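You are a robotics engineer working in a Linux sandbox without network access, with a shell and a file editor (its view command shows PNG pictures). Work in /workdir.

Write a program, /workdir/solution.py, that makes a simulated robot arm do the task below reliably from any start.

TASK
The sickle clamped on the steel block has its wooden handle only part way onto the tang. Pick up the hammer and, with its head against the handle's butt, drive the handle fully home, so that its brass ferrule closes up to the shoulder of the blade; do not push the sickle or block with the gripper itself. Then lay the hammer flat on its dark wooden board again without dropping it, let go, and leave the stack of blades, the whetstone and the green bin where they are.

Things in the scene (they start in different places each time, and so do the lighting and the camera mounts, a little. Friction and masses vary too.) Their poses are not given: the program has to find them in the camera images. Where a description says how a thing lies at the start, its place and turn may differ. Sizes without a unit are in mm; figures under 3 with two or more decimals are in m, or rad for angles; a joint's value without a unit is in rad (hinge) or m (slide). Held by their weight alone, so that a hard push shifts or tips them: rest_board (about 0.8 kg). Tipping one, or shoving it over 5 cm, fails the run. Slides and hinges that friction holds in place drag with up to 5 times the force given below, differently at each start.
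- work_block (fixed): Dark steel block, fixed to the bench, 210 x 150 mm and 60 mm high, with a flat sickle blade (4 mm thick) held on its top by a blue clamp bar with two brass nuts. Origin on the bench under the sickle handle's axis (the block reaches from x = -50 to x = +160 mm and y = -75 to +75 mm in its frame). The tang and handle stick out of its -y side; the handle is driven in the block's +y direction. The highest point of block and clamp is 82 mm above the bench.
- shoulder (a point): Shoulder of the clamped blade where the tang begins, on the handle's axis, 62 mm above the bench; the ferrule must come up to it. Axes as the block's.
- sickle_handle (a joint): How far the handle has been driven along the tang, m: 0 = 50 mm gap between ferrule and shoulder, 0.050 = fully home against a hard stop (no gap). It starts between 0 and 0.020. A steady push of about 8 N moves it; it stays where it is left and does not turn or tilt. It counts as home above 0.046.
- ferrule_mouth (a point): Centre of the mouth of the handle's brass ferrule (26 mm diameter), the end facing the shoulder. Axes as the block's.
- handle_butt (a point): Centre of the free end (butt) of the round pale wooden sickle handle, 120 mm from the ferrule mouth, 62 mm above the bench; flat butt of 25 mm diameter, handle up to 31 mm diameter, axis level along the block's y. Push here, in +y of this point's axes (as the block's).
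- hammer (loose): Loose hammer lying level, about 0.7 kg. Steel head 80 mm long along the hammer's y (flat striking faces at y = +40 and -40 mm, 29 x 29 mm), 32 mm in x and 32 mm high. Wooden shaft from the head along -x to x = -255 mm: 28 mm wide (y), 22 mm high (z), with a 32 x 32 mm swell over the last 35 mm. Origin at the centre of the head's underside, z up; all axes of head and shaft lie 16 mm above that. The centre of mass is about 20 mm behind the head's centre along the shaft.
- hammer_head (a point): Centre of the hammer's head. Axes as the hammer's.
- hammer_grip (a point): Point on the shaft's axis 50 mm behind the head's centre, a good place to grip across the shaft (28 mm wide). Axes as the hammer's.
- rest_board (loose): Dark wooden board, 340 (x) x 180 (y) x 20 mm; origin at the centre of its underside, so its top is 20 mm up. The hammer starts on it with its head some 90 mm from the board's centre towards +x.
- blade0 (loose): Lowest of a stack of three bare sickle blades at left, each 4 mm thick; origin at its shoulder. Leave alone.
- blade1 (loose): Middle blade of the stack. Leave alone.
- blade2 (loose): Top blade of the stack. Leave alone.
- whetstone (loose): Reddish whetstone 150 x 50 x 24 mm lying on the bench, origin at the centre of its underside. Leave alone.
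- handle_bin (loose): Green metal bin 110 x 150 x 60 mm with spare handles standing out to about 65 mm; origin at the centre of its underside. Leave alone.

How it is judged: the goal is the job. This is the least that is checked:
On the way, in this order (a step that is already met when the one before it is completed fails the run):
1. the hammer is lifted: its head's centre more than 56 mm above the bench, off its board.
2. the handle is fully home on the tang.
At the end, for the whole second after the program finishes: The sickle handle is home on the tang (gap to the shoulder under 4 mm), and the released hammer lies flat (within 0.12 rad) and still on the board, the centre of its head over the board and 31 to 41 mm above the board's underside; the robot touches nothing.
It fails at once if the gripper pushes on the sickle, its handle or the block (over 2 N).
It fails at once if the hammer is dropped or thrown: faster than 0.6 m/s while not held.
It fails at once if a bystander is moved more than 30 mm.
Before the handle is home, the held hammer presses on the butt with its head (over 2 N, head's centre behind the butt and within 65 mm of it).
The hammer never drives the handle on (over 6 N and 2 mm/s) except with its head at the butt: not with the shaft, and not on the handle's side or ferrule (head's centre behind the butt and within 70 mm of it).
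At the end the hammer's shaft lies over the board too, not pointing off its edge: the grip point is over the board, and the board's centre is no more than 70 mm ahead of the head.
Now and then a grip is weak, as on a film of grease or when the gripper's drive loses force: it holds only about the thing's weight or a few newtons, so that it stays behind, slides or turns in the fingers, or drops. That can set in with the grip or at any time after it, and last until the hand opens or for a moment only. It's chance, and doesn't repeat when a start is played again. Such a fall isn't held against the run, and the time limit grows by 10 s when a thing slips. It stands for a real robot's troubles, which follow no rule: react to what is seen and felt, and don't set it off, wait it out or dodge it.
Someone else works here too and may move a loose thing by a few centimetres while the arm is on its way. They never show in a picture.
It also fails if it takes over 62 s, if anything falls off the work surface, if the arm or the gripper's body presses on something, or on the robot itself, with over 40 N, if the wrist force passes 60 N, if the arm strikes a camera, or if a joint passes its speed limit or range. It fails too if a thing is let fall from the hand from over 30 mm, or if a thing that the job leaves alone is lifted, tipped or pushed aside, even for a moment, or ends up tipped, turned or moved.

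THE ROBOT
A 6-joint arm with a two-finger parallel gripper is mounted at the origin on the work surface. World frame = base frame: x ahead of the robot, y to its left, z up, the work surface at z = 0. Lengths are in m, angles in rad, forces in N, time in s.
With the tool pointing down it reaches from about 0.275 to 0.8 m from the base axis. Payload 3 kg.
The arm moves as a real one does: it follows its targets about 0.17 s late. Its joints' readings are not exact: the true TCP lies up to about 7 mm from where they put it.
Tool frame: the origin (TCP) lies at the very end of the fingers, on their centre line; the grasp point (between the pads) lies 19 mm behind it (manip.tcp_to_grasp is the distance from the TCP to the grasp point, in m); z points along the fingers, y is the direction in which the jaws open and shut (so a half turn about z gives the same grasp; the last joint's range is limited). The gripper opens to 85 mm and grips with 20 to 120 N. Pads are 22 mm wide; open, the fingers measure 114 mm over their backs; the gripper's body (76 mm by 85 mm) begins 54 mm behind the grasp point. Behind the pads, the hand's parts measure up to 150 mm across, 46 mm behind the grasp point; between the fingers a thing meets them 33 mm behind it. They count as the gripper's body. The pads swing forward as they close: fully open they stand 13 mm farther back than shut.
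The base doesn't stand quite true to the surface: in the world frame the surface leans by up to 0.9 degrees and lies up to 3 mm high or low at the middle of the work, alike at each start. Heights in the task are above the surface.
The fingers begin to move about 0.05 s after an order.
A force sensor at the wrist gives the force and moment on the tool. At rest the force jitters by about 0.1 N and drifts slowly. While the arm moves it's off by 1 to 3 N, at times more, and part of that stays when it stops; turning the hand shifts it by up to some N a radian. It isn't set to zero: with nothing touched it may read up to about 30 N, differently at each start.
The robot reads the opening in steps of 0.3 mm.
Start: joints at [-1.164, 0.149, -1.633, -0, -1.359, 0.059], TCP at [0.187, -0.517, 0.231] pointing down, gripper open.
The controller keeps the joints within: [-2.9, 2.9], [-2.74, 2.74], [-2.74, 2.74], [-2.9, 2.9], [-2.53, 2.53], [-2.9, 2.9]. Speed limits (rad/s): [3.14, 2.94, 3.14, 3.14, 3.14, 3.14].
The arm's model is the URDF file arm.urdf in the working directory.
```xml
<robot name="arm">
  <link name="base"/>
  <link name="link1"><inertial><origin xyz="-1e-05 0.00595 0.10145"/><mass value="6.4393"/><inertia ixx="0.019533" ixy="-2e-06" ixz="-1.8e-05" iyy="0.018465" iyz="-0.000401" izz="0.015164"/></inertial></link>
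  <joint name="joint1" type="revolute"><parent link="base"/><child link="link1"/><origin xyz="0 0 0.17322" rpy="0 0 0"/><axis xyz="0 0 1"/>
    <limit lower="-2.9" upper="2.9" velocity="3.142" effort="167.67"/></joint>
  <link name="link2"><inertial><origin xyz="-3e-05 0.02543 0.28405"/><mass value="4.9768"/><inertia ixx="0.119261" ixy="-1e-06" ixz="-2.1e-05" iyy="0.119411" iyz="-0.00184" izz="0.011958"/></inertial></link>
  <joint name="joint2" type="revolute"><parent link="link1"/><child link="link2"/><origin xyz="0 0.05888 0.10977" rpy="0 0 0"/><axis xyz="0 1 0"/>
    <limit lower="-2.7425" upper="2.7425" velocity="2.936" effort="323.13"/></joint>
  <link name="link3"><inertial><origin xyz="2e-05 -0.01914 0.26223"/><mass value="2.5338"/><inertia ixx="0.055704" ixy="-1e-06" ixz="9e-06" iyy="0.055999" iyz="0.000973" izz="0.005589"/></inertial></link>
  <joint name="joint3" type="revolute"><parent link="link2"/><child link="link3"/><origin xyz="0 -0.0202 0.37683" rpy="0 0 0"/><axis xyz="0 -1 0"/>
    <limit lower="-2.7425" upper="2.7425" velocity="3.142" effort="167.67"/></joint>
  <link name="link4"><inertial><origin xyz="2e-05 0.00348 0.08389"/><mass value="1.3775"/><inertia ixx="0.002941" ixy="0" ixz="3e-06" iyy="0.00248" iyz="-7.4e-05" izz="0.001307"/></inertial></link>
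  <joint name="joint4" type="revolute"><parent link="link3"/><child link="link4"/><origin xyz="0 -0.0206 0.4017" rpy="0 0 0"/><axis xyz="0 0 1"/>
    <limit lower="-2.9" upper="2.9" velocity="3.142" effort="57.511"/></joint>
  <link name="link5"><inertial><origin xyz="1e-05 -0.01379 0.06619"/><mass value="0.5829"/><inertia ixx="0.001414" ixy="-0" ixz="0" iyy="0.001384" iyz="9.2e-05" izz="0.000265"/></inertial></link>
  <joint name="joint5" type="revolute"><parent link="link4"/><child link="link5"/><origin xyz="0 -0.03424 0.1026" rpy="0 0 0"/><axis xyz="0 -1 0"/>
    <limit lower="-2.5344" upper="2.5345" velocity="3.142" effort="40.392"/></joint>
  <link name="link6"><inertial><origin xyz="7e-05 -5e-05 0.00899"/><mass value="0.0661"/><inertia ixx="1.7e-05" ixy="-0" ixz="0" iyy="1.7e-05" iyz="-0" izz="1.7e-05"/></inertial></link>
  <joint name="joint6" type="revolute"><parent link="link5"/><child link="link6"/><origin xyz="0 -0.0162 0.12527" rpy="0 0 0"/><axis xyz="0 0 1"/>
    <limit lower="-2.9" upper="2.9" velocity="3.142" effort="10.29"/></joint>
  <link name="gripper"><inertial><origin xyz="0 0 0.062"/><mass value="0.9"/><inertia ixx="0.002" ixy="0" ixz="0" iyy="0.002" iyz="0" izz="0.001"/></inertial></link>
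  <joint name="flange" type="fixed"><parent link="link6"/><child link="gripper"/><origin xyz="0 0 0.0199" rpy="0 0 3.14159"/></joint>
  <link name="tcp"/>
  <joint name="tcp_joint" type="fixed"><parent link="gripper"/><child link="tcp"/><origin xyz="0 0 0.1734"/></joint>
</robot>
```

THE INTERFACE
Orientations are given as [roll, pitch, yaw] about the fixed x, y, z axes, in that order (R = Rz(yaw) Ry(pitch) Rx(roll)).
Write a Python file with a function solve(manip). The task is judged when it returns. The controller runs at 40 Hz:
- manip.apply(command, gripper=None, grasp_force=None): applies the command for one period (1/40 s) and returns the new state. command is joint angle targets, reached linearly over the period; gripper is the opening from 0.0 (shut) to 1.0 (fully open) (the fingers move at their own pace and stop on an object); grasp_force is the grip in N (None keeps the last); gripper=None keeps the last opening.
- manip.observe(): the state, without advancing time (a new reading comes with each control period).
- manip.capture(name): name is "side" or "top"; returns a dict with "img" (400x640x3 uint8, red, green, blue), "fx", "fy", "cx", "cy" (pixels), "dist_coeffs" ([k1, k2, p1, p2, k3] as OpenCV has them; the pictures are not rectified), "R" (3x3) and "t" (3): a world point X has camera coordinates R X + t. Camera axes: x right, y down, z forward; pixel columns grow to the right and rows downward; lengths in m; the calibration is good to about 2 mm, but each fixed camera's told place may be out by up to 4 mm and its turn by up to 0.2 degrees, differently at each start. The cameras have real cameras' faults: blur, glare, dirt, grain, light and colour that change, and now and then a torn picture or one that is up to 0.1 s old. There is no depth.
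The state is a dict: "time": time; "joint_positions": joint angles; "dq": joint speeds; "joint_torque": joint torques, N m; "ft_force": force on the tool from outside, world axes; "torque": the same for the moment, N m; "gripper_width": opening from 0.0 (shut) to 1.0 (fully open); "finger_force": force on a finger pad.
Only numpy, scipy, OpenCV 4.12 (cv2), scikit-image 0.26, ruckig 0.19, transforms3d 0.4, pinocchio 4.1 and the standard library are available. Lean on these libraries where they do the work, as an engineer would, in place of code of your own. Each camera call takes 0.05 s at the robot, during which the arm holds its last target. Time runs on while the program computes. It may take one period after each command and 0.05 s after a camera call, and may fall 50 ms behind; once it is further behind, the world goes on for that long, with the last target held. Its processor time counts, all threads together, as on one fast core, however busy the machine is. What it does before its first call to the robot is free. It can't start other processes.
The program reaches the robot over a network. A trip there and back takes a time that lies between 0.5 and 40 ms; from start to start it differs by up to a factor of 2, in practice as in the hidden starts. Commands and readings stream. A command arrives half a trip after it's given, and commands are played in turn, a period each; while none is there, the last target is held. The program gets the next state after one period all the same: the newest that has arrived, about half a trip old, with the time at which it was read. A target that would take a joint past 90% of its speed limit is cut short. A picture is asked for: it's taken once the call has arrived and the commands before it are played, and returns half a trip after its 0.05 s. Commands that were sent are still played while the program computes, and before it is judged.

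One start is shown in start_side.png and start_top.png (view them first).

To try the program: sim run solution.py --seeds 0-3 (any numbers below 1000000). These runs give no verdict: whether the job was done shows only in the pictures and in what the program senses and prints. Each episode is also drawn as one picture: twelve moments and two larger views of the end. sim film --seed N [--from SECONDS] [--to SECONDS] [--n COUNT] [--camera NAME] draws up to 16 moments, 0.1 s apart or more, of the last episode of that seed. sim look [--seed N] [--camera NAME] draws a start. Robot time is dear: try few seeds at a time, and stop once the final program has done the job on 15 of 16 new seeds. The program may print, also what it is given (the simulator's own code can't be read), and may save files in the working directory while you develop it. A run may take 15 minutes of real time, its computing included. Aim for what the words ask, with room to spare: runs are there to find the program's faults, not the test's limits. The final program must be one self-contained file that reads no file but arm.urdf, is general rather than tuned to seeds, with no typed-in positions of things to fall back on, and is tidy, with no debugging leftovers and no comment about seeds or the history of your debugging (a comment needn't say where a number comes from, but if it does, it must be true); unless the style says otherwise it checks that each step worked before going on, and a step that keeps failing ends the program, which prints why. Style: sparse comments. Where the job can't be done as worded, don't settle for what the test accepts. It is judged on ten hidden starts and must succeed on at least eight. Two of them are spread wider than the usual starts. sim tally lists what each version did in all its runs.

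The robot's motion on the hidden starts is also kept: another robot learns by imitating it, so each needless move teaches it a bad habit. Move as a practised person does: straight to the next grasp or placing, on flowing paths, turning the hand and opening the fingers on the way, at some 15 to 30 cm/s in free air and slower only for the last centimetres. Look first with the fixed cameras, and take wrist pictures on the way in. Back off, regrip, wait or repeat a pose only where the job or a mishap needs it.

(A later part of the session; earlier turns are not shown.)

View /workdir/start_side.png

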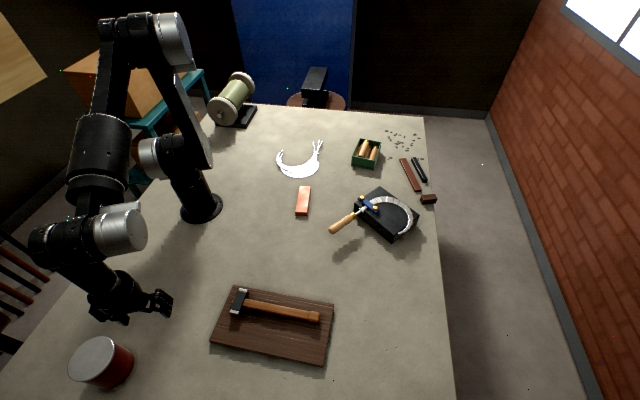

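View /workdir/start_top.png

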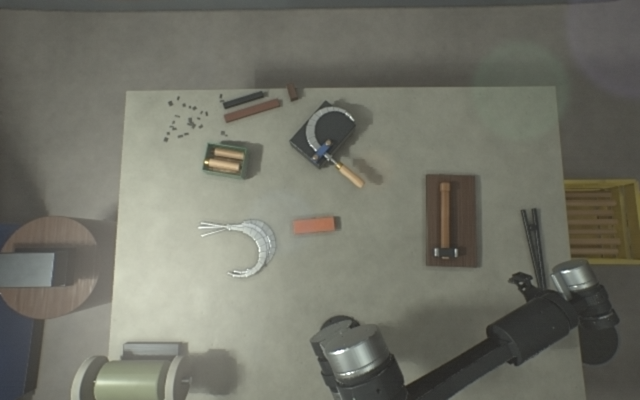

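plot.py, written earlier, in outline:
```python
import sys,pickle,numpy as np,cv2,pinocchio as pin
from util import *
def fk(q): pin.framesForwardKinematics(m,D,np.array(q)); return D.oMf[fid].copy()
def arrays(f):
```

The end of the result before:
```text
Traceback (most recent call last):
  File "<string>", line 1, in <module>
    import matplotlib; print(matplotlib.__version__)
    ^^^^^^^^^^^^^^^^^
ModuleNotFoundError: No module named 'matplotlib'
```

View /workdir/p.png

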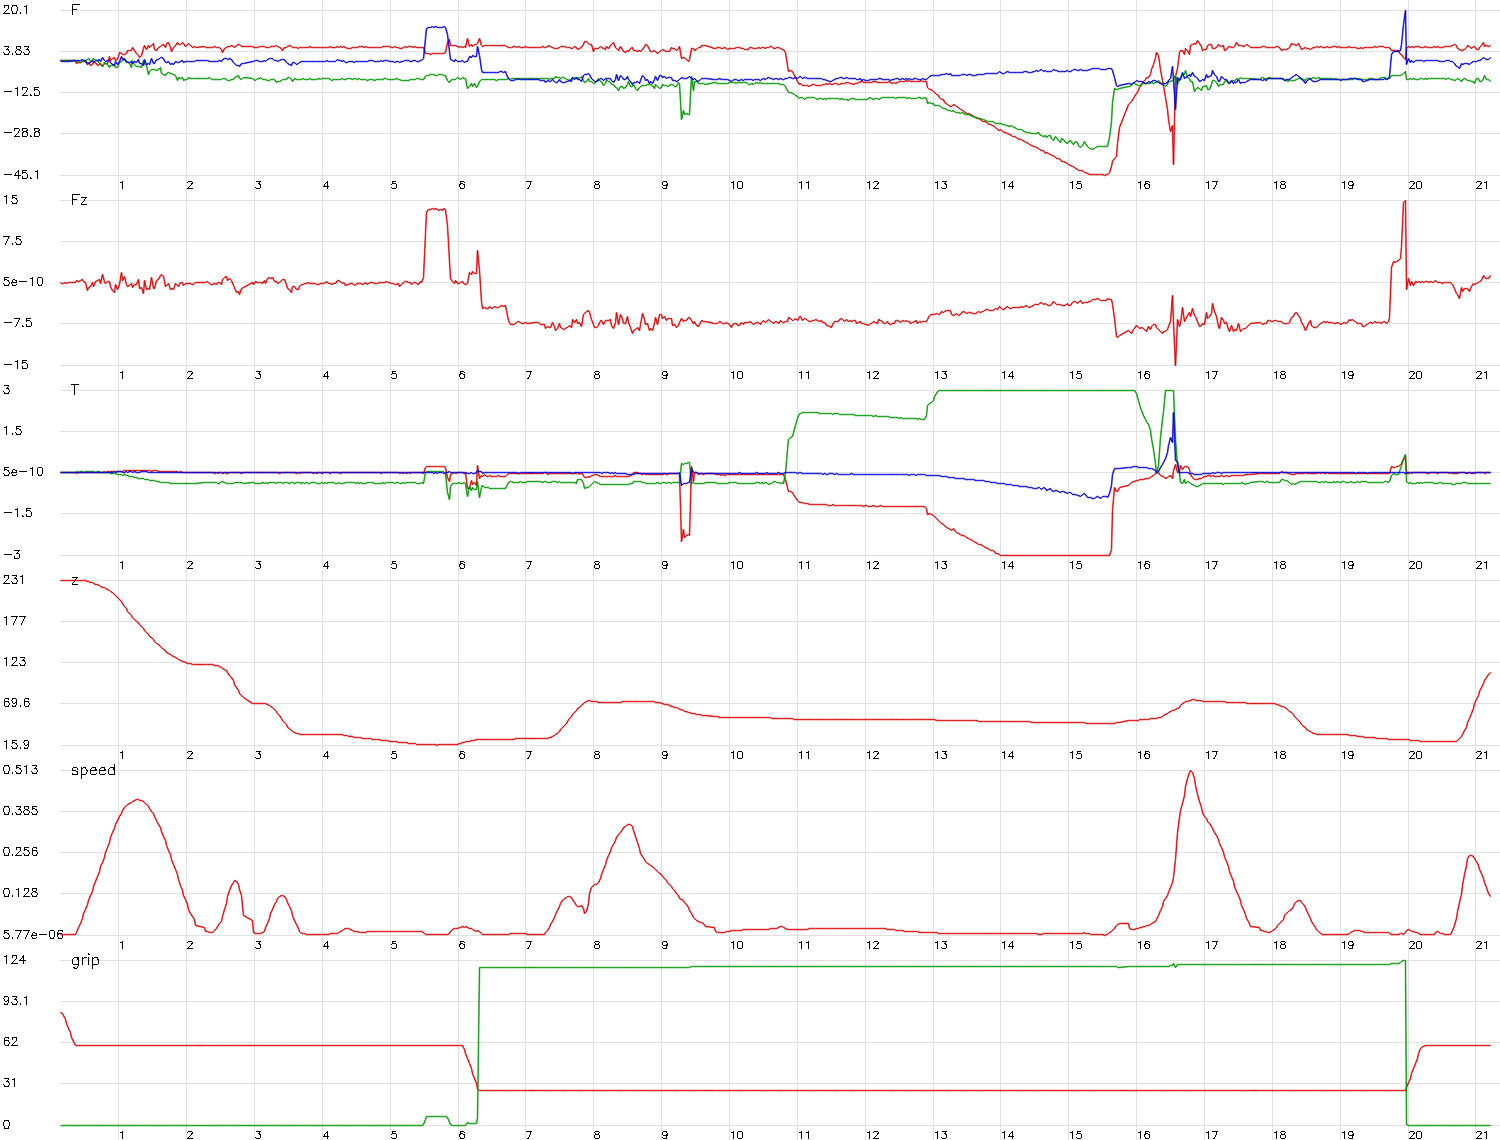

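```bash
cd /workdir; cat > p2.py <<'E'
from plot import *
ims=[]
for f in sys.argv[1:]:
    A,_=arrays(f); t=A['time']; F=A['ft_force']-A['ft_force'][0]
    ims+=[panel(t,np.clip((A['p']-A['c'])*1e3,-20,20),'meas-cmd '+f),panel(t,F,'F'),panel(t,np.clip(A['joint_positions']-A['cmd'],-.02,.02)[:,[0,1,2,4]],'dq')]
save('p.png',np.vstack(ims))
E
python p2.py logs/17338_217.pkl logs/17337_311.pkl logs/17337_624.pkl
python -c "
from plot import *
ims=[]
for f in ('logs/17338_217.pkl','logs/17337_311.pkl','logs/17337_624.pkl'):
  A,sh=arrays(f)
  for n in ('top','side'):
    ims+=[ortho(c,.05,.2,.8,-.55,.25,.003) for nm,s,c in sh if nm==n][1:7]
save('z.png',grid_(ims,6))
"
```

View /workdir/p.png

View /workdir/z.png

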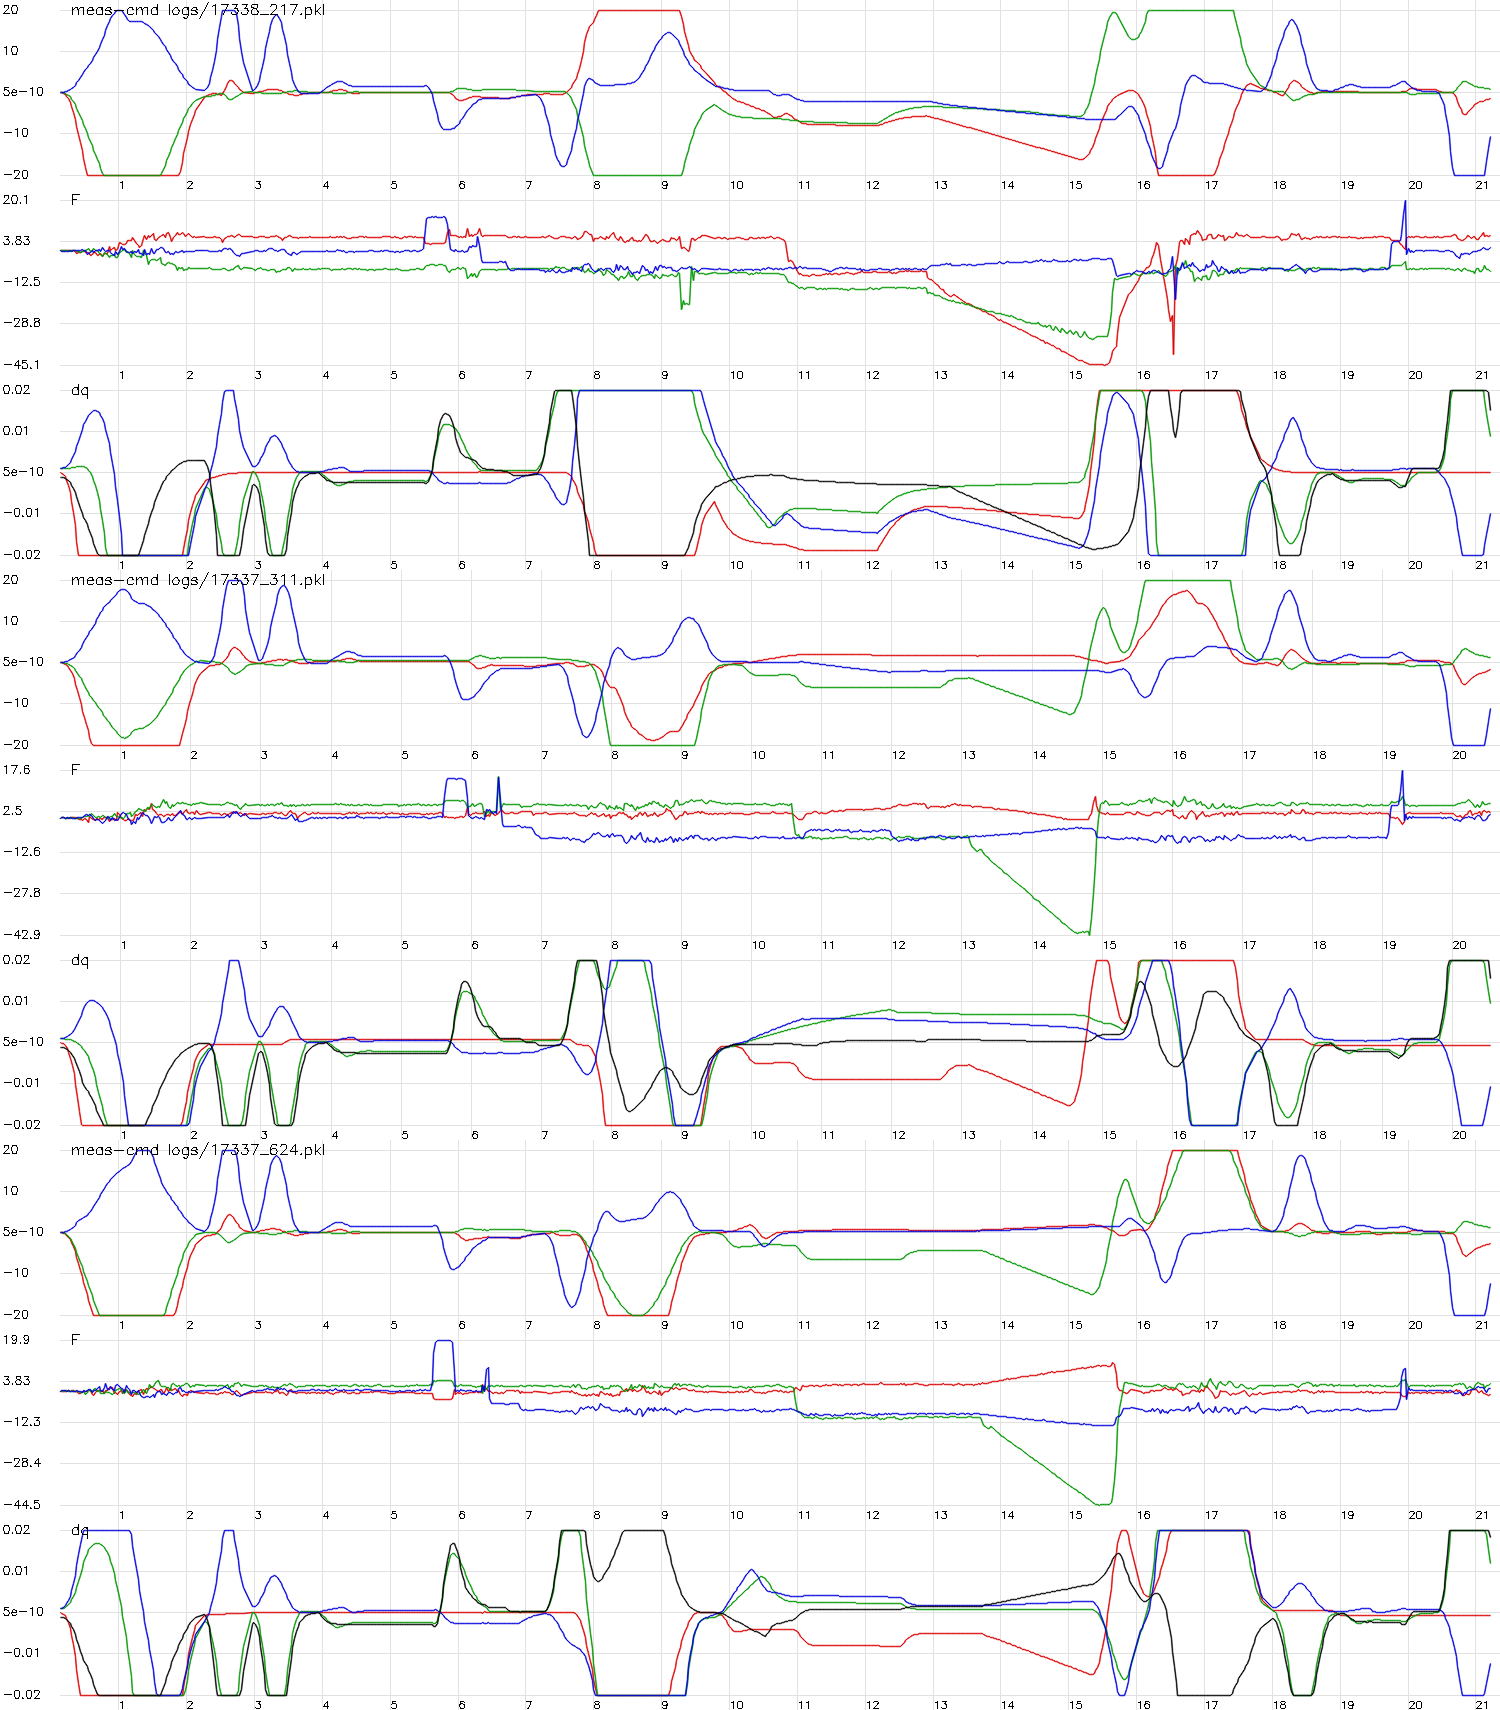

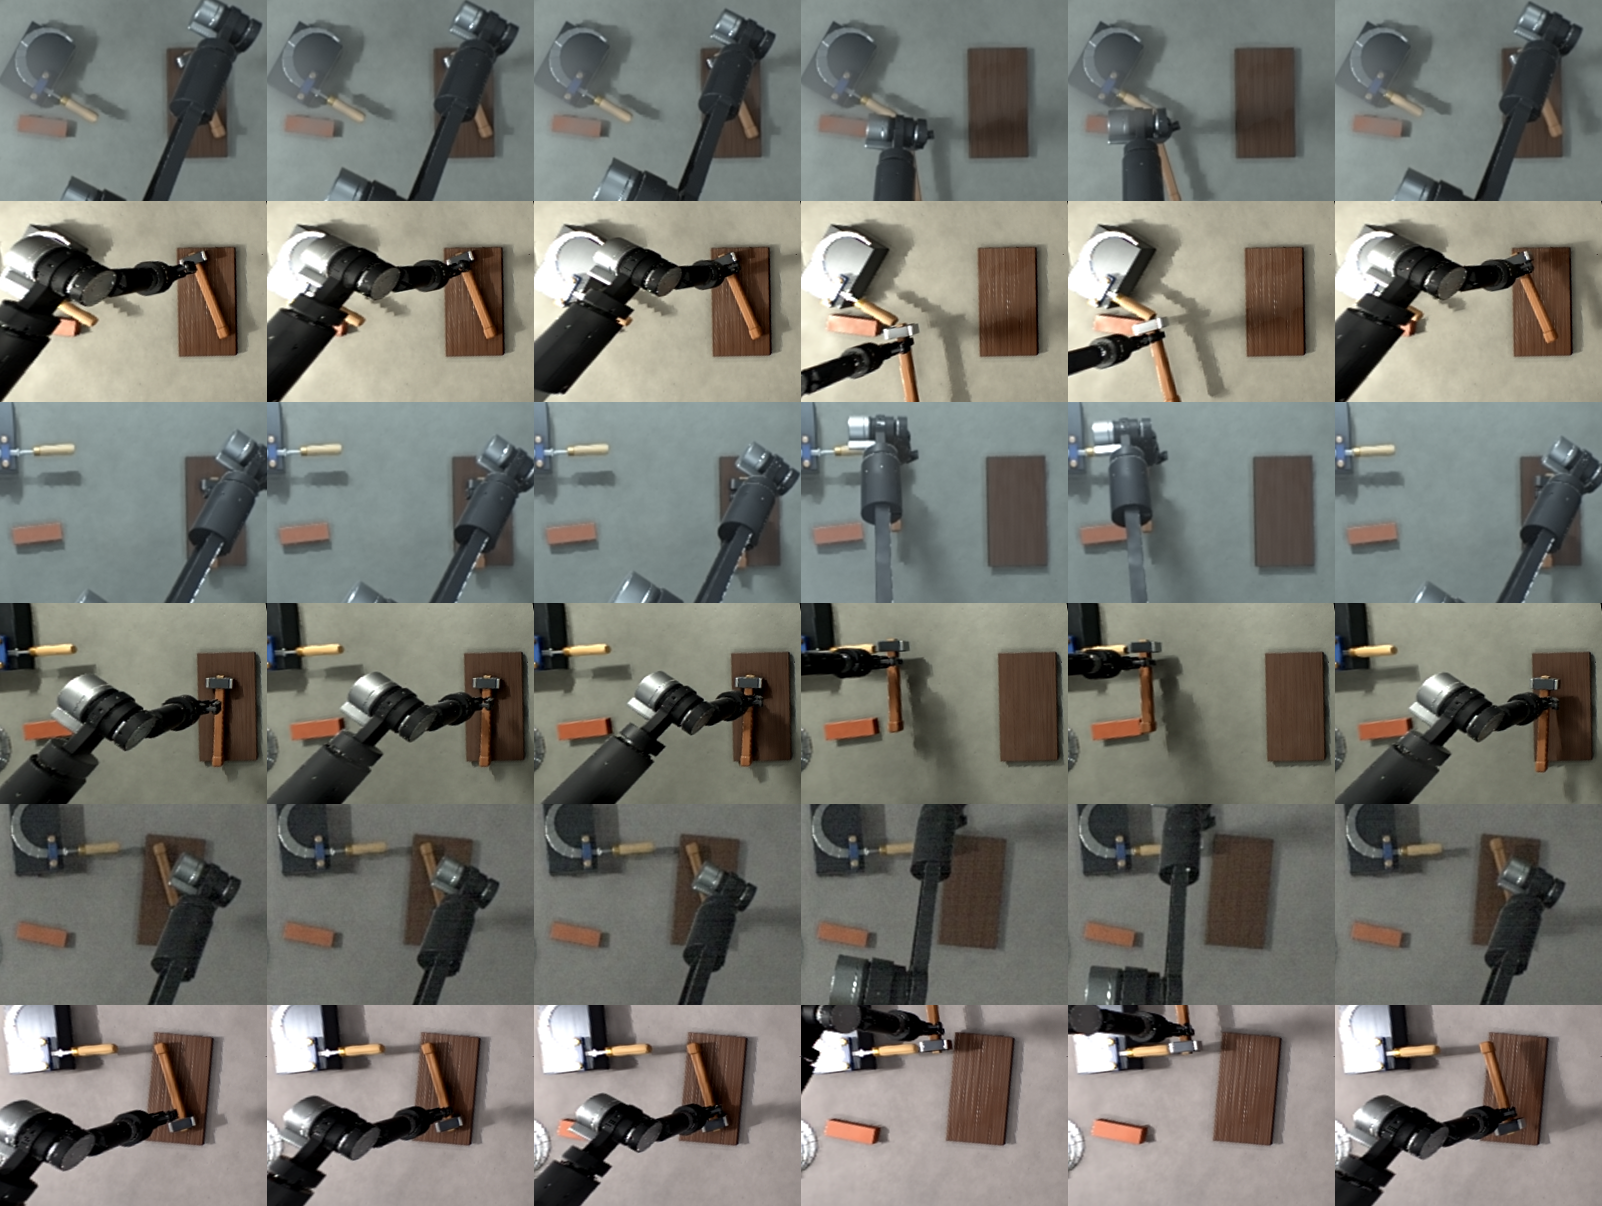

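```bash
cd /workdir; python -c "
from plot import *
np.set_printoptions(precision=3,suppress=True,linewidth=200)
A,sh=arrays('logs/17338_217.pkl')
for i in range(len(A['time'])):
  t=A['time'][i]
  if (7<t<11.5 or 15<t<18) and i%6==0: print(round(t,2),A['cmd'][i],A['joint_positions'][i]-A['cmd'][i],A['c'][i],A['p'][i],np.arctan2(A['R'][i][1,0],A['R'][i][0,0]).round(3))
A,sh=arrays('logs/17337_311.pkl')
for i in range(len(A['time'])):
  t=A['time'][i]
  if (5.6<t<7.3 or 19<t<19.9): print(round(t,2),A['c'][i],A['p'][i],A['ft_force'][i]-A['ft_force'][0],A['torque'][i]-A['torque'][0],round(A['gripper_width'][i]*85,1),round(A['finger_force'][i]))
"
```

```text
7.19 [-0.466  0.657 -1.404 -0.    -1.081  2.273] [ 0.     0.001 -0.     0.     0.    -0.   ] [ 0.589 -0.332  0.025] [ 0.588 -0.332  0.024] -2.739
7.34 [-0.466  0.647 -1.401 -0.    -1.094  2.273] [ 0.     0.01  -0.003  0.     0.012 -0.   ] [ 0.589 -0.332  0.034] [ 0.588 -0.332  0.025] -2.739
7.49 [-0.466  0.626 -1.394 -0.    -1.121  2.273] [ 0.     0.021 -0.007  0.     0.026  0.   ] [ 0.589 -0.332  0.05 ] [ 0.588 -0.332  0.033] -2.739
7.64 [-0.465  0.607 -1.39  -0.    -1.144  2.277] [-0.001  0.02  -0.004  0.     0.024 -0.003] [ 0.588 -0.331  0.065] [ 0.589 -0.332  0.05 ] -2.739
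7.79 [-0.46   0.583 -1.416  0.    -1.143  2.306] [-0.006  0.024  0.025  0.     0.002 -0.026] [ 0.583 -0.325  0.07 ] [ 0.589 -0.332  0.065] -2.745
7.94 [-0.446  0.536 -1.483  0.    -1.123  2.377] [-0.014  0.046  0.073  0.    -0.021 -0.066] [ 0.57  -0.308  0.07 ] [ 0.586 -0.326  0.073] -2.77
8.09 [-0.422  0.462 -1.586  0.    -1.093  2.495] [-0.024  0.076  0.11   0.    -0.037 -0.115] [ 0.549 -0.282  0.07 ] [ 0.57  -0.309  0.072] -2.827
8.24 [-0.387  0.366 -1.714  0.    -1.061  2.654] [-0.037  0.1    0.138  0.    -0.041 -0.16 ] [ 0.52  -0.247  0.07 ] [ 0.55  -0.283  0.072] -2.918
8.39 [-0.339  0.259 -1.851  0.    -1.032  2.844] [-0.05   0.114  0.149  0.    -0.038 -0.194] [ 0.488 -0.207  0.07 ] [ 0.523 -0.249  0.072] -3.039
8.54 [-0.282  0.149 -1.98   0.    -1.013  3.046] [-0.061  0.118  0.144  0.    -0.03  -0.224] [ 0.456 -0.166  0.07 ] [ 0.491 -0.209  0.072] 3.12
8.69 [-0.22   0.051 -2.09   0.    -1.001  3.239] [-0.074  0.119  0.141  0.    -0.025 -0.353] [ 0.426 -0.129  0.069] [ 0.463 -0.174  0.073] 3.103
8.84 [-0.163 -0.022 -2.175  0.    -0.988  3.401] [-0.088  0.119  0.144  0.    -0.026 -0.503] [ 0.402 -0.099  0.064] [ 0.441 -0.147  0.073] 3.134
8.99 [-0.12  -0.064 -2.231  0.    -0.974  3.514] [-0.089  0.101  0.131  0.    -0.031 -0.614] [ 0.386 -0.079  0.057] [ 0.423 -0.123  0.07 ] -3.109
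9.14 [-0.097 -0.081 -2.259  0.    -0.964  3.571] [-0.073  0.071  0.102  0.    -0.032 -0.67 ] [ 0.379 -0.07   0.052] [ 0.407 -0.103  0.067] -3.07
9.29 [-0.092 -0.084 -2.265  0.    -0.961  3.583] [-0.047  0.041  0.064 -0.    -0.024 -0.682] [ 0.377 -0.067  0.051] [ 0.395 -0.088  0.062] -3.04
9.44 [-0.092 -0.084 -2.265  0.    -0.961  3.583] [-0.027  0.021  0.035  0.    -0.016 -0.682] [ 0.377 -0.067  0.051] [ 0.386 -0.079  0.057] -3.02
9.59 [-0.092 -0.084 -2.265  0.    -0.961  3.583] [-0.013  0.011  0.019  0.    -0.008 -0.682] [ 0.377 -0.067  0.051] [ 0.383 -0.073  0.055] -3.007
9.85 [-0.088 -0.082 -2.263  0.    -0.961  3.588] [-0.01   0.003  0.006  0.    -0.003 -0.686] [ 0.378 -0.066  0.051] [ 0.379 -0.07   0.052] -2.999
10.0 [-0.081 -0.079 -2.26   0.    -0.96   3.595] [-0.014 -0.001  0.001  0.    -0.002 -0.693] [ 0.38  -0.063  0.051] [ 0.379 -0.068  0.052] -2.996
10.15 [-0.074 -0.076 -2.257  0.    -0.96   3.602] [-0.016 -0.005 -0.003  0.    -0.001 -0.701] [ 0.381 -0.061  0.051] [ 0.379 -0.066  0.051] -2.99
10.3 [-0.067 -0.073 -2.254  0.    -0.96   3.609] [-0.017 -0.008 -0.006  0.    -0.001 -0.708] [ 0.383 -0.058  0.051] [ 0.38  -0.064  0.051] -2.984
10.45 [-0.06  -0.07  -2.251  0.    -0.96   3.616] [-0.017 -0.011 -0.009  0.    -0.001 -0.716] [ 0.384 -0.055  0.051] [ 0.38  -0.062  0.051] -2.977
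10.6 [-0.053 -0.066 -2.248  0.    -0.959  3.623] [-0.017 -0.013 -0.012  0.    -0.001 -0.723] [ 0.386 -0.053  0.051] [ 0.38  -0.059  0.051] -2.97
10.75 [-0.046 -0.063 -2.245  0.    -0.959  3.629] [-0.017 -0.011 -0.012  0.    -0.001 -0.729] [ 0.387 -0.05   0.051] [ 0.382 -0.057  0.05 ] -2.963
10.9 [-0.039 -0.06  -2.242  0.    -0.959  3.636] [-0.018 -0.009 -0.01   0.    -0.001 -0.736] [ 0.389 -0.048  0.051] [ 0.383 -0.054  0.05 ] -2.957
11.05 [-0.032 -0.056 -2.239  0.    -0.959  3.643] [-0.019 -0.009 -0.013 -0.    -0.002 -0.743] [ 0.39  -0.045  0.051] [ 0.383 -0.052  0.049] -2.951
11.2 [-0.026 -0.053 -2.236  0.    -0.959  3.65 ] [-0.019 -0.009 -0.014 -0.    -0.002 -0.75 ] [ 0.392 -0.042  0.051] [ 0.384 -0.05   0.049] -2.945
11.35 [-0.019 -0.05  -2.233  0.    -0.959  3.656] [-0.019 -0.009 -0.014 -0.    -0.002 -0.756] [ 0.393 -0.04   0.051] [ 0.386 -0.047  0.049] -2.938
15.1 [ 0.059 -0.004 -2.188  0.    -0.957  3.734] [-0.011 -0.002 -0.018 -0.002 -0.017 -0.834] [ 0.412 -0.008  0.051] [ 0.396 -0.014  0.045] -2.851
15.25 [ 0.058 -0.005 -2.189 -0.    -0.957  3.733] [-0.008 -0.    -0.016 -0.002 -0.018 -0.832] [ 0.412 -0.009  0.051] [ 0.396 -0.013  0.045] -2.85
15.4 [ 0.038 -0.017 -2.201 -0.    -0.958  3.714] [ 0.012  0.013 -0.004 -0.002 -0.019 -0.813] [ 0.407 -0.017  0.051] [ 0.396 -0.013  0.044] -2.849
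15.55 [ 0.01  -0.033 -2.217 -0.    -0.958  3.686] [ 0.04   0.029  0.012 -0.002 -0.018 -0.785] [ 0.4   -0.028  0.051] [ 0.396 -0.013  0.044] -2.849
15.7 [-0.003 -0.041 -2.224 -0.    -0.958  3.673] [ 0.049  0.036  0.019 -0.001 -0.018 -0.773] [ 0.397 -0.033  0.051] [ 0.396 -0.014  0.045] -2.853
15.95 [-0.004 -0.041 -2.223 -0.    -0.96   3.67 ] [ 0.033  0.024  0.014 -0.001 -0.011 -0.77 ] [ 0.397 -0.034  0.052] [ 0.398 -0.021  0.048] -2.87
16.1 [-0.019 -0.041 -2.208  0.    -0.975  3.636] [ 0.041  0.019 -0.003 -0.001  0.007 -0.736] [ 0.401 -0.04   0.058] [ 0.398 -0.024  0.049] -2.877
16.25 [-0.058 -0.023 -2.169  0.    -0.995  3.546] [ 0.069 -0.003 -0.042 -0.001  0.028 -0.646] [ 0.412 -0.056  0.067] [ 0.399 -0.028  0.051] -2.888
16.4 [-0.12   0.029 -2.107  0.    -1.005  3.396] [ 0.11  -0.056 -0.097 -0.001  0.033 -0.497] [ 0.43  -0.084  0.071] [ 0.401 -0.037  0.054] -2.909
16.55 [-0.195  0.113 -2.019  0.    -1.01   3.201] [ 0.141 -0.123 -0.151 -0.001  0.01  -0.307] [ 0.454 -0.123  0.071] [ 0.407 -0.055  0.061] -2.948
16.7 [-0.27   0.212 -1.906  0.    -1.024  2.986] [ 0.14  -0.157 -0.174 -0.001  0.025 -0.088] [ 0.483 -0.167  0.071] [ 0.441 -0.091  0.071] -3.027
16.85 [-0.337  0.318 -1.777  0.    -1.047  2.774] [ 0.098 -0.134 -0.153 -0.001  0.034  0.118] [ 0.513 -0.214  0.07 ] [ 0.483 -0.151  0.075] -3.13
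17.0 [-0.389  0.418 -1.646  0.    -1.078  2.586] [ 0.07  -0.113 -0.142 -0.001  0.04   0.184] [ 0.54  -0.257  0.07 ] [ 0.515 -0.205  0.073] -3.089
17.15 [-0.427  0.503 -1.529  0.    -1.109  2.438] [ 0.052 -0.097 -0.128 -0.001  0.041  0.163] [ 0.563 -0.292  0.07 ] [ 0.543 -0.249  0.072] -2.975
17.3 [-0.451  0.563 -1.444  0.    -1.135  2.338] [ 0.036 -0.072 -0.097 -0.001  0.036  0.116] [ 0.578 -0.316  0.07 ] [ 0.566 -0.285  0.072] -2.869
17.45 [-0.463  0.595 -1.397  0.    -1.149  2.287] [ 0.023 -0.041 -0.057 -0.001  0.025  0.066] [ 0.586 -0.329  0.07 ] [ 0.582 -0.31   0.071] -2.792
17.6 [-0.466  0.604 -1.384 -0.    -1.153  2.274] [ 0.012 -0.015 -0.02  -0.001  0.014  0.024] [ 0.589 -0.332  0.07 ] [ 0.59  -0.324  0.071] -2.75
17.86 [-0.466  0.605 -1.384  0.    -1.153  2.273] [ 0.003 -0.002 -0.002 -0.001  0.002  0.001] [ 0.589 -0.332  0.07 ] [ 0.59  -0.331  0.07 ] -2.737
5.62 [ 0.512 -0.391  0.013] [ 0.513 -0.39   0.015] [0.254 6.119 7.99 ] [ 0.443  0.281 -0.086] 59.6 4
5.64 [ 0.512 -0.391  0.013] [ 0.513 -0.39   0.015] [ 0.468  6.383 13.347] [ 0.688  0.256 -0.093] 59.6 7
5.67 [ 0.512 -0.391  0.014] [ 0.513 -0.39   0.015] [ 0.102  6.307 14.569] [ 0.726  0.28  -0.082] 59.6 7
5.69 [ 0.512 -0.391  0.014] [ 0.513 -0.39   0.015] [ 0.182  6.267 14.378] [ 0.718  0.283 -0.082] 59.6 7
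5.72 [ 0.512 -0.391  0.015] [ 0.513 -0.39   0.015] [ 0.198  6.436 14.38 ] [ 0.717  0.285 -0.084] 59.6 7
5.74 [ 0.512 -0.391  0.017] [ 0.513 -0.39   0.015] [ 0.148  6.434 14.37 ] [ 0.713  0.277 -0.079] 59.6 7
5.77 [ 0.512 -0.391  0.019] [ 0.513 -0.39   0.015] [ 0.019  6.442 14.342] [ 0.72   0.273 -0.079] 59.6 7
5.79 [ 0.512 -0.391  0.02 ] [ 0.513 -0.39   0.015] [ 0.147  6.302 14.309] [ 0.713  0.279 -0.083] 59.6 7
5.82 [ 0.512 -0.391  0.022] [ 0.513 -0.39   0.015] [ 0.22   6.394 14.327] [ 0.719  0.278 -0.083] 59.6 7
5.84 [ 0.512 -0.391  0.023] [ 0.513 -0.39   0.015] [ 0.388  6.245 14.413] [ 0.723  0.28  -0.085] 59.6 7
5.87 [ 0.512 -0.391  0.024] [ 0.513 -0.39   0.015] [ 0.426  6.466 14.463] [ 0.729  0.28  -0.081] 59.6 7
5.89 [ 0.512 -0.391  0.024] [ 0.513 -0.39   0.015] [ 0.113  6.405 14.312] [ 0.719  0.292 -0.071] 59.6 7
5.92 [ 0.512 -0.391  0.024] [ 0.513 -0.39   0.015] [ 0.795  5.837 13.849] [ 0.636  0.153 -0.095] 59.6 7
5.94 [ 0.512 -0.391  0.024] [ 0.513 -0.39   0.015] [3.928 3.756 7.117] [-0.016 -0.439 -0.215] 59.6 3
5.97 [ 0.512 -0.391  0.024] [ 0.513 -0.39   0.015] [1.655 4.302 0.883] [-0.108 -0.065 -0.148] 59.6 0
5.99 [ 0.512 -0.391  0.024] [ 0.512 -0.39   0.015] [0.969 4.356 0.083] [-0.049  0.064 -0.124] 59.6 0
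6.02 [ 0.512 -0.391  0.024] [ 0.512 -0.39   0.015] [ 1.599  5.183 -0.054] [-0.039  0.072 -0.126] 59.6 0
6.04 [ 0.512 -0.391  0.024] [ 0.512 -0.39   0.016] [1.646 4.389 0.26 ] [-0.044  0.077 -0.128] 59.6 0
6.07 [ 0.512 -0.391  0.024] [ 0.511 -0.389  0.016] [1.908 4.53  0.51 ] [-0.034  0.078 -0.122] 59.6 0
6.09 [ 0.512 -0.391  0.024] [ 0.511 -0.389  0.017] [1.666 5.115 0.052] [-0.037  0.069 -0.122] 59.6 0
6.12 [ 0.512 -0.391  0.024] [ 0.511 -0.389  0.017] [ 1.662  5.247 -0.072] [-0.044  0.077 -0.129] 59.6 0
6.14 [ 0.512 -0.391  0.024] [ 0.511 -0.389  0.018] [1.722 5.167 0.141] [-0.036  0.068 -0.131] 59.6 0
6.17 [ 0.512 -0.391  0.024] [ 0.511 -0.389  0.018] [ 1.72   4.622 -0.016] [-0.043  0.068 -0.135] 59.6 0
6.19 [ 0.512 -0.391  0.024] [ 0.511 -0.389  0.019] [ 2.443  0.62  -0.589] [-0.6   -0.    -0.142] 57.0 1
6.22 [ 0.512 -0.391  0.024] [ 0.512 -0.39   0.02 ] [0.579 1.684 3.262] [-0.674  0.199 -0.169] 53.8 1
6.24 [ 0.512 -0.391  0.024] [ 0.512 -0.39   0.02 ] [1.205 2.709 2.682] [-0.533  0.104 -0.154] 50.0 1
6.27 [ 0.512 -0.391  0.024] [ 0.512 -0.39   0.021] [0.673 1.545 3.235] [-0.647  0.17  -0.163] 46.5 1
6.29 [ 0.512 -0.391  0.024] [ 0.512 -0.39   0.021] [1.94  2.493 2.168] [-0.485  0.039 -0.142] 42.6 1
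6.32 [ 0.512 -0.391  0.024] [ 0.512 -0.39   0.021] [1.231 2.317 1.81 ] [-0.484  0.071 -0.145] 38.8 1
6.34 [ 0.512 -0.391  0.024] [ 0.512 -0.39   0.022] [0.962 2.032 2.327] [-0.557  0.079 -0.153] 35.3 1
6.37 [ 0.512 -0.391  0.024] [ 0.512 -0.39   0.022] [1.23  2.641 1.628] [-0.437  0.067 -0.146] 31.4 1
6.39 [ 0.512 -0.391  0.024] [ 0.512 -0.39   0.022] [ 1.556 15.097 15.049] [ 1.076 -0.124 -0.561] 27.9 24
6.42 [ 0.512 -0.391  0.024] [ 0.512 -0.39   0.023] [2.699 3.195 6.313] [-0.24  -0.096  0.009] 26.0 117
6.44 [ 0.512 -0.391  0.024] [ 0.512 -0.39   0.023] [ 2.667  4.684 -2.036] [-0.202 -0.091 -0.131] 26.0 117
6.47 [ 0.512 -0.391  0.024] [ 0.512 -0.39   0.023] [ 2.034  5.383 -2.995] [-0.034  0.007 -0.138] 25.6 117
6.49 [ 0.512 -0.391  0.024] [ 0.512 -0.39   0.023] [ 1.724  4.935 -3.125] [-0.108  0.038 -0.12 ] 25.6 117
6.52 [ 0.512 -0.391  0.024] [ 0.512 -0.39   0.023] [ 1.782  4.99  -3.011] [-0.074  0.017 -0.128] 25.6 117
6.54 [ 0.512 -0.391  0.024] [ 0.512 -0.39   0.023] [ 1.799  5.114 -2.993] [-0.066  0.026 -0.112] 25.6 117
6.57 [ 0.512 -0.391  0.024] [ 0.512 -0.39   0.023] [ 1.953  5.112 -3.079] [-0.088  0.027 -0.115] 25.6 117
6.59 [ 0.512 -0.391  0.024] [ 0.512 -0.39   0.023] [ 1.944  5.045 -3.079] [-0.08   0.034 -0.116] 25.6 117
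6.62 [ 0.512 -0.391  0.024] [ 0.512 -0.39   0.023] [ 1.853  5.006 -3.001] [-0.079  0.024 -0.13 ] 25.6 117
6.64 [ 0.512 -0.391  0.024] [ 0.512 -0.39   0.023] [ 1.82   5.04  -3.025] [-0.083  0.031 -0.116] 25.6 117
6.67 [ 0.512 -0.391  0.024] [ 0.512 -0.39   0.023] [ 1.834  4.997 -2.818] [-0.085  0.028 -0.13 ] 25.6 117
6.69 [ 0.512 -0.391  0.024] [ 0.512 -0.39   0.023] [ 1.923  5.148 -2.861] [-0.083  0.028 -0.12 ] 25.6 117
6.72 [ 0.512 -0.391  0.024] [ 0.512 -0.39   0.023] [ 2.432  4.031 -3.48 ] [-0.212 -0.093 -0.127] 25.6 117
6.74 [ 0.512 -0.391  0.024] [ 0.512 -0.39   0.023] [ 2.447  4.107 -3.37 ] [-0.226 -0.073 -0.125] 25.6 117
6.77 [ 0.512 -0.391  0.024] [ 0.512 -0.39   0.023] [ 2.342  4.249 -3.255] [-0.233 -0.08  -0.122] 25.6 117
6.79 [ 0.512 -0.391  0.024] [ 0.512 -0.39   0.023] [ 2.467  4.379 -3.422] [-0.233 -0.073 -0.122] 25.6 117
6.82 [ 0.512 -0.391  0.024] [ 0.512 -0.39   0.023] [ 2.437  4.352 -3.398] [-0.235 -0.081 -0.131] 25.6 117
6.84 [ 0.512 -0.391  0.024] [ 0.512 -0.39   0.023] [ 2.281  4.288 -3.341] [-0.235 -0.097 -0.119] 25.6 117
6.87 [ 0.512 -0.391  0.024] [ 0.512 -0.39   0.023] [ 2.445  4.353 -3.385] [-0.236 -0.093 -0.12 ] 25.6 117
6.89 [ 0.512 -0.391  0.024] [ 0.512 -0.39   0.023] [ 0.976  5.049 -4.494] [-0.051  0.168 -0.115] 25.6 117
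6.92 [ 0.512 -0.391  0.024] [ 0.512 -0.39   0.023] [ 1.572  4.934 -5.98 ] [-0.07   0.11  -0.122] 25.6 117
6.94 [ 0.512 -0.391  0.024] [ 0.512 -0.39   0.023] [ 1.818  5.183 -6.527] [-0.024  0.144 -0.116] 25.6 117
6.97 [ 0.512 -0.391  0.024] [ 0.512 -0.39   0.023] [ 1.656  5.026 -6.873] [-0.037  0.188 -0.128] 25.6 117
6.99 [ 0.512 -0.391  0.024] [ 0.512 -0.39   0.023] [ 1.77   4.949 -7.482] [-0.034  0.196 -0.124] 25.6 117
7.02 [ 0.512 -0.391  0.024] [ 0.512 -0.39   0.023] [ 1.838  4.879 -7.314] [-0.03   0.196 -0.125] 25.6 117
7.04 [ 0.512 -0.391  0.024] [ 0.512 -0.39   0.023] [ 1.897  4.979 -7.467] [-0.035  0.184 -0.126] 25.6 117
7.07 [ 0.512 -0.391  0.024] [ 0.512 -0.39   0.023] [ 1.903  4.763 -7.473] [-0.035  0.194 -0.121] 25.6 117
7.09 [ 0.512 -0.391  0.024] [ 0.512 -0.39   0.023] [ 1.768  4.861 -7.398] [-0.044  0.186 -0.132] 25.6 117
7.12 [ 0.512 -0.391  0.024] [ 0.512 -0.39   0.023] [ 1.411  5.137 -7.21 ] [-0.04   0.199 -0.121] 25.6 117
7.24 [ 0.512 -0.391  0.024] [ 0.512 -0.39   0.023] [ 1.709  4.726 -7.539] [-0.039  0.196 -0.123] 25.6 117
7.27 [ 0.512 -0.391  0.024] [ 0.512 -0.39   0.023] [ 1.716  4.652 -7.391] [-0.036  0.198 -0.122] 25.6 117
7.29 [ 0.512 -0.391  0.024] [ 0.512 -0.39   0.023] [ 1.678  4.575 -7.4  ] [-0.03   0.194 -0.124] 25.6 117
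19.01 [ 0.512 -0.391  0.022] [ 0.512 -0.391  0.023] [ 1.665  4.664 -7.126] [-0.033  0.198 -0.132] 25.6 118
19.03 [ 0.512 -0.391  0.022] [ 0.512 -0.391  0.023] [ 1.527  4.637 -7.017] [-0.028  0.194 -0.127] 25.6 118
19.06 [ 0.512 -0.391  0.022] [ 0.512 -0.391  0.023] [ 1.601  4.696 -7.424] [-0.042  0.196 -0.132] 25.6 118
19.08 [ 0.512 -0.391  0.021] [ 0.512 -0.391  0.023] [ 1.76   4.633 -5.29 ] [ 0.015  0.137 -0.112] 25.6 118
19.11 [ 0.512 -0.391  0.021] [ 0.512 -0.391  0.023] [0.125 5.389 2.529] [ 0.271  0.423 -0.125] 25.6 119
19.13 [ 0.512 -0.391  0.021] [ 0.512 -0.391  0.023] [0.221 5.917 4.729] [ 0.319  0.435 -0.125] 25.6 120
19.16 [ 0.512 -0.391  0.021] [ 0.512 -0.391  0.023] [0.128 5.847 4.562] [ 0.315  0.436 -0.124] 25.6 120
19.18 [ 0.512 -0.391  0.021] [ 0.512 -0.391  0.023] [0.004 5.72  4.549] [ 0.316  0.443 -0.12 ] 25.6 120
19.21 [ 0.512 -0.391  0.02 ] [ 0.512 -0.391  0.023] [0.039 5.915 4.465] [ 0.317  0.448 -0.113] 25.6 120
19.23 [ 0.512 -0.391  0.02 ] [ 0.512 -0.391  0.023] [-0.341  5.925  4.904] [ 0.382  0.576 -0.127] 25.6 120
19.26 [ 0.512 -0.391  0.02 ] [ 0.512 -0.391  0.023] [-1.255  6.33   9.65 ] [ 0.517  0.73  -0.116] 25.6 120
19.28 [ 0.512 -0.391  0.02 ] [ 0.512 -0.391  0.023] [-2.512  7.878 17.623] [ 0.752  0.966 -0.114] 25.6 121
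19.31 [ 0.512 -0.391  0.02 ] [ 0.512 -0.391  0.022] [-1.319  6.04  -0.989] [ 0.183  0.428 -0.139] 28.2 7
19.33 [ 0.512 -0.391  0.02 ] [ 0.513 -0.392  0.022] [1.293 4.438 1.331] [-0.051  0.087 -0.123] 31.7 0
19.36 [ 0.512 -0.391  0.02 ] [ 0.513 -0.392  0.022] [ 1.501  5.119 -0.565] [-0.015  0.09  -0.112] 35.3 0
19.38 [ 0.512 -0.391  0.02 ] [ 0.513 -0.392  0.021] [2.123 4.419 0.626] [-0.057  0.051 -0.131] 39.1 0
19.41 [ 0.512 -0.391  0.02 ] [ 0.513 -0.392  0.021] [ 1.829  4.665 -0.089] [-0.028  0.073 -0.128] 42.6 0
19.43 [ 0.512 -0.391  0.02 ] [ 0.513 -0.392  0.021] [1.772 4.665 0.398] [-0.04   0.058 -0.127] 46.5 0
19.46 [ 0.512 -0.391  0.02 ] [ 0.513 -0.392  0.021] [1.819 4.639 0.084] [-0.034  0.07  -0.129] 50.0 0
19.48 [ 0.512 -0.391  0.02 ] [ 0.513 -0.392  0.021] [1.68  4.404 0.165] [-0.04   0.058 -0.129] 53.8 0
19.51 [ 0.512 -0.391  0.02 ] [ 0.513 -0.392  0.02 ] [1.728 4.77  0.18 ] [-0.042  0.072 -0.125] 57.4 0
19.53 [ 0.512 -0.391  0.02 ] [ 0.513 -0.392  0.02 ] [1.851 4.579 0.273] [-0.048  0.073 -0.128] 59.3 0
19.56 [ 0.512 -0.391  0.02 ] [ 0.513 -0.392  0.02 ] [1.643 4.649 0.089] [-0.033  0.069 -0.142] 59.3 0
19.58 [ 0.512 -0.391  0.02 ] [ 0.513 -0.392  0.02 ] [1.738 4.644 0.237] [-0.038  0.058 -0.128] 59.6 0
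19.61 [ 0.512 -0.391  0.02 ] [ 0.513 -0.392  0.02 ] [1.601 4.661 0.247] [-0.038  0.064 -0.125] 59.6 0
19.63 [ 0.512 -0.391  0.02 ] [ 0.513 -0.392  0.02 ] [1.624 4.629 0.112] [-0.038  0.065 -0.132] 59.6 0
19.66 [ 0.512 -0.391  0.02 ] [ 0.513 -0.392  0.02 ] [1.547 4.58  0.29 ] [-0.044  0.07  -0.125] 59.6 0
19.68 [ 0.512 -0.391  0.02 ] [ 0.513 -0.392  0.02 ] [1.529 4.628 0.095] [-0.038  0.074 -0.122] 59.6 0
19.71 [ 0.512 -0.391  0.02 ] [ 0.513 -0.392  0.02 ] [1.619 4.638 0.229] [-0.04   0.071 -0.14 ] 59.6 0
19.73 [ 0.512 -0.391  0.02 ] [ 0.513 -0.392  0.02 ] [1.629 4.648 0.224] [-0.042  0.062 -0.129] 59.6 0
19.76 [ 0.512 -0.391  0.02 ] [ 0.513 -0.392  0.02 ] [1.691 4.721 0.18 ] [-0.043  0.066 -0.134] 59.6 0
19.78 [ 0.512 -0.391  0.02 ] [ 0.513 -0.392  0.02 ] [1.594 4.602 0.289] [-0.036  0.058 -0.129] 59.6 0
19.81 [ 0.512 -0.391  0.021] [ 0.513 -0.392  0.02 ] [1.634 4.492 0.278] [-0.038  0.07  -0.12 ] 59.6 0
19.83 [ 0.512 -0.391  0.022] [ 0.513 -0.392  0.02 ] [1.957 4.55  0.342] [-0.052  0.058 -0.124] 59.6 0
19.86 [ 0.512 -0.391  0.023] [ 0.513 -0.391  0.02 ] [ 1.657  4.602 -0.01 ] [-0.036  0.062 -0.122] 59.6 0
19.88 [ 0.512 -0.391  0.025] [ 0.513 -0.391  0.02 ] [1.809 4.678 0.224] [-0.043  0.074 -0.128] 59.6 0
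```

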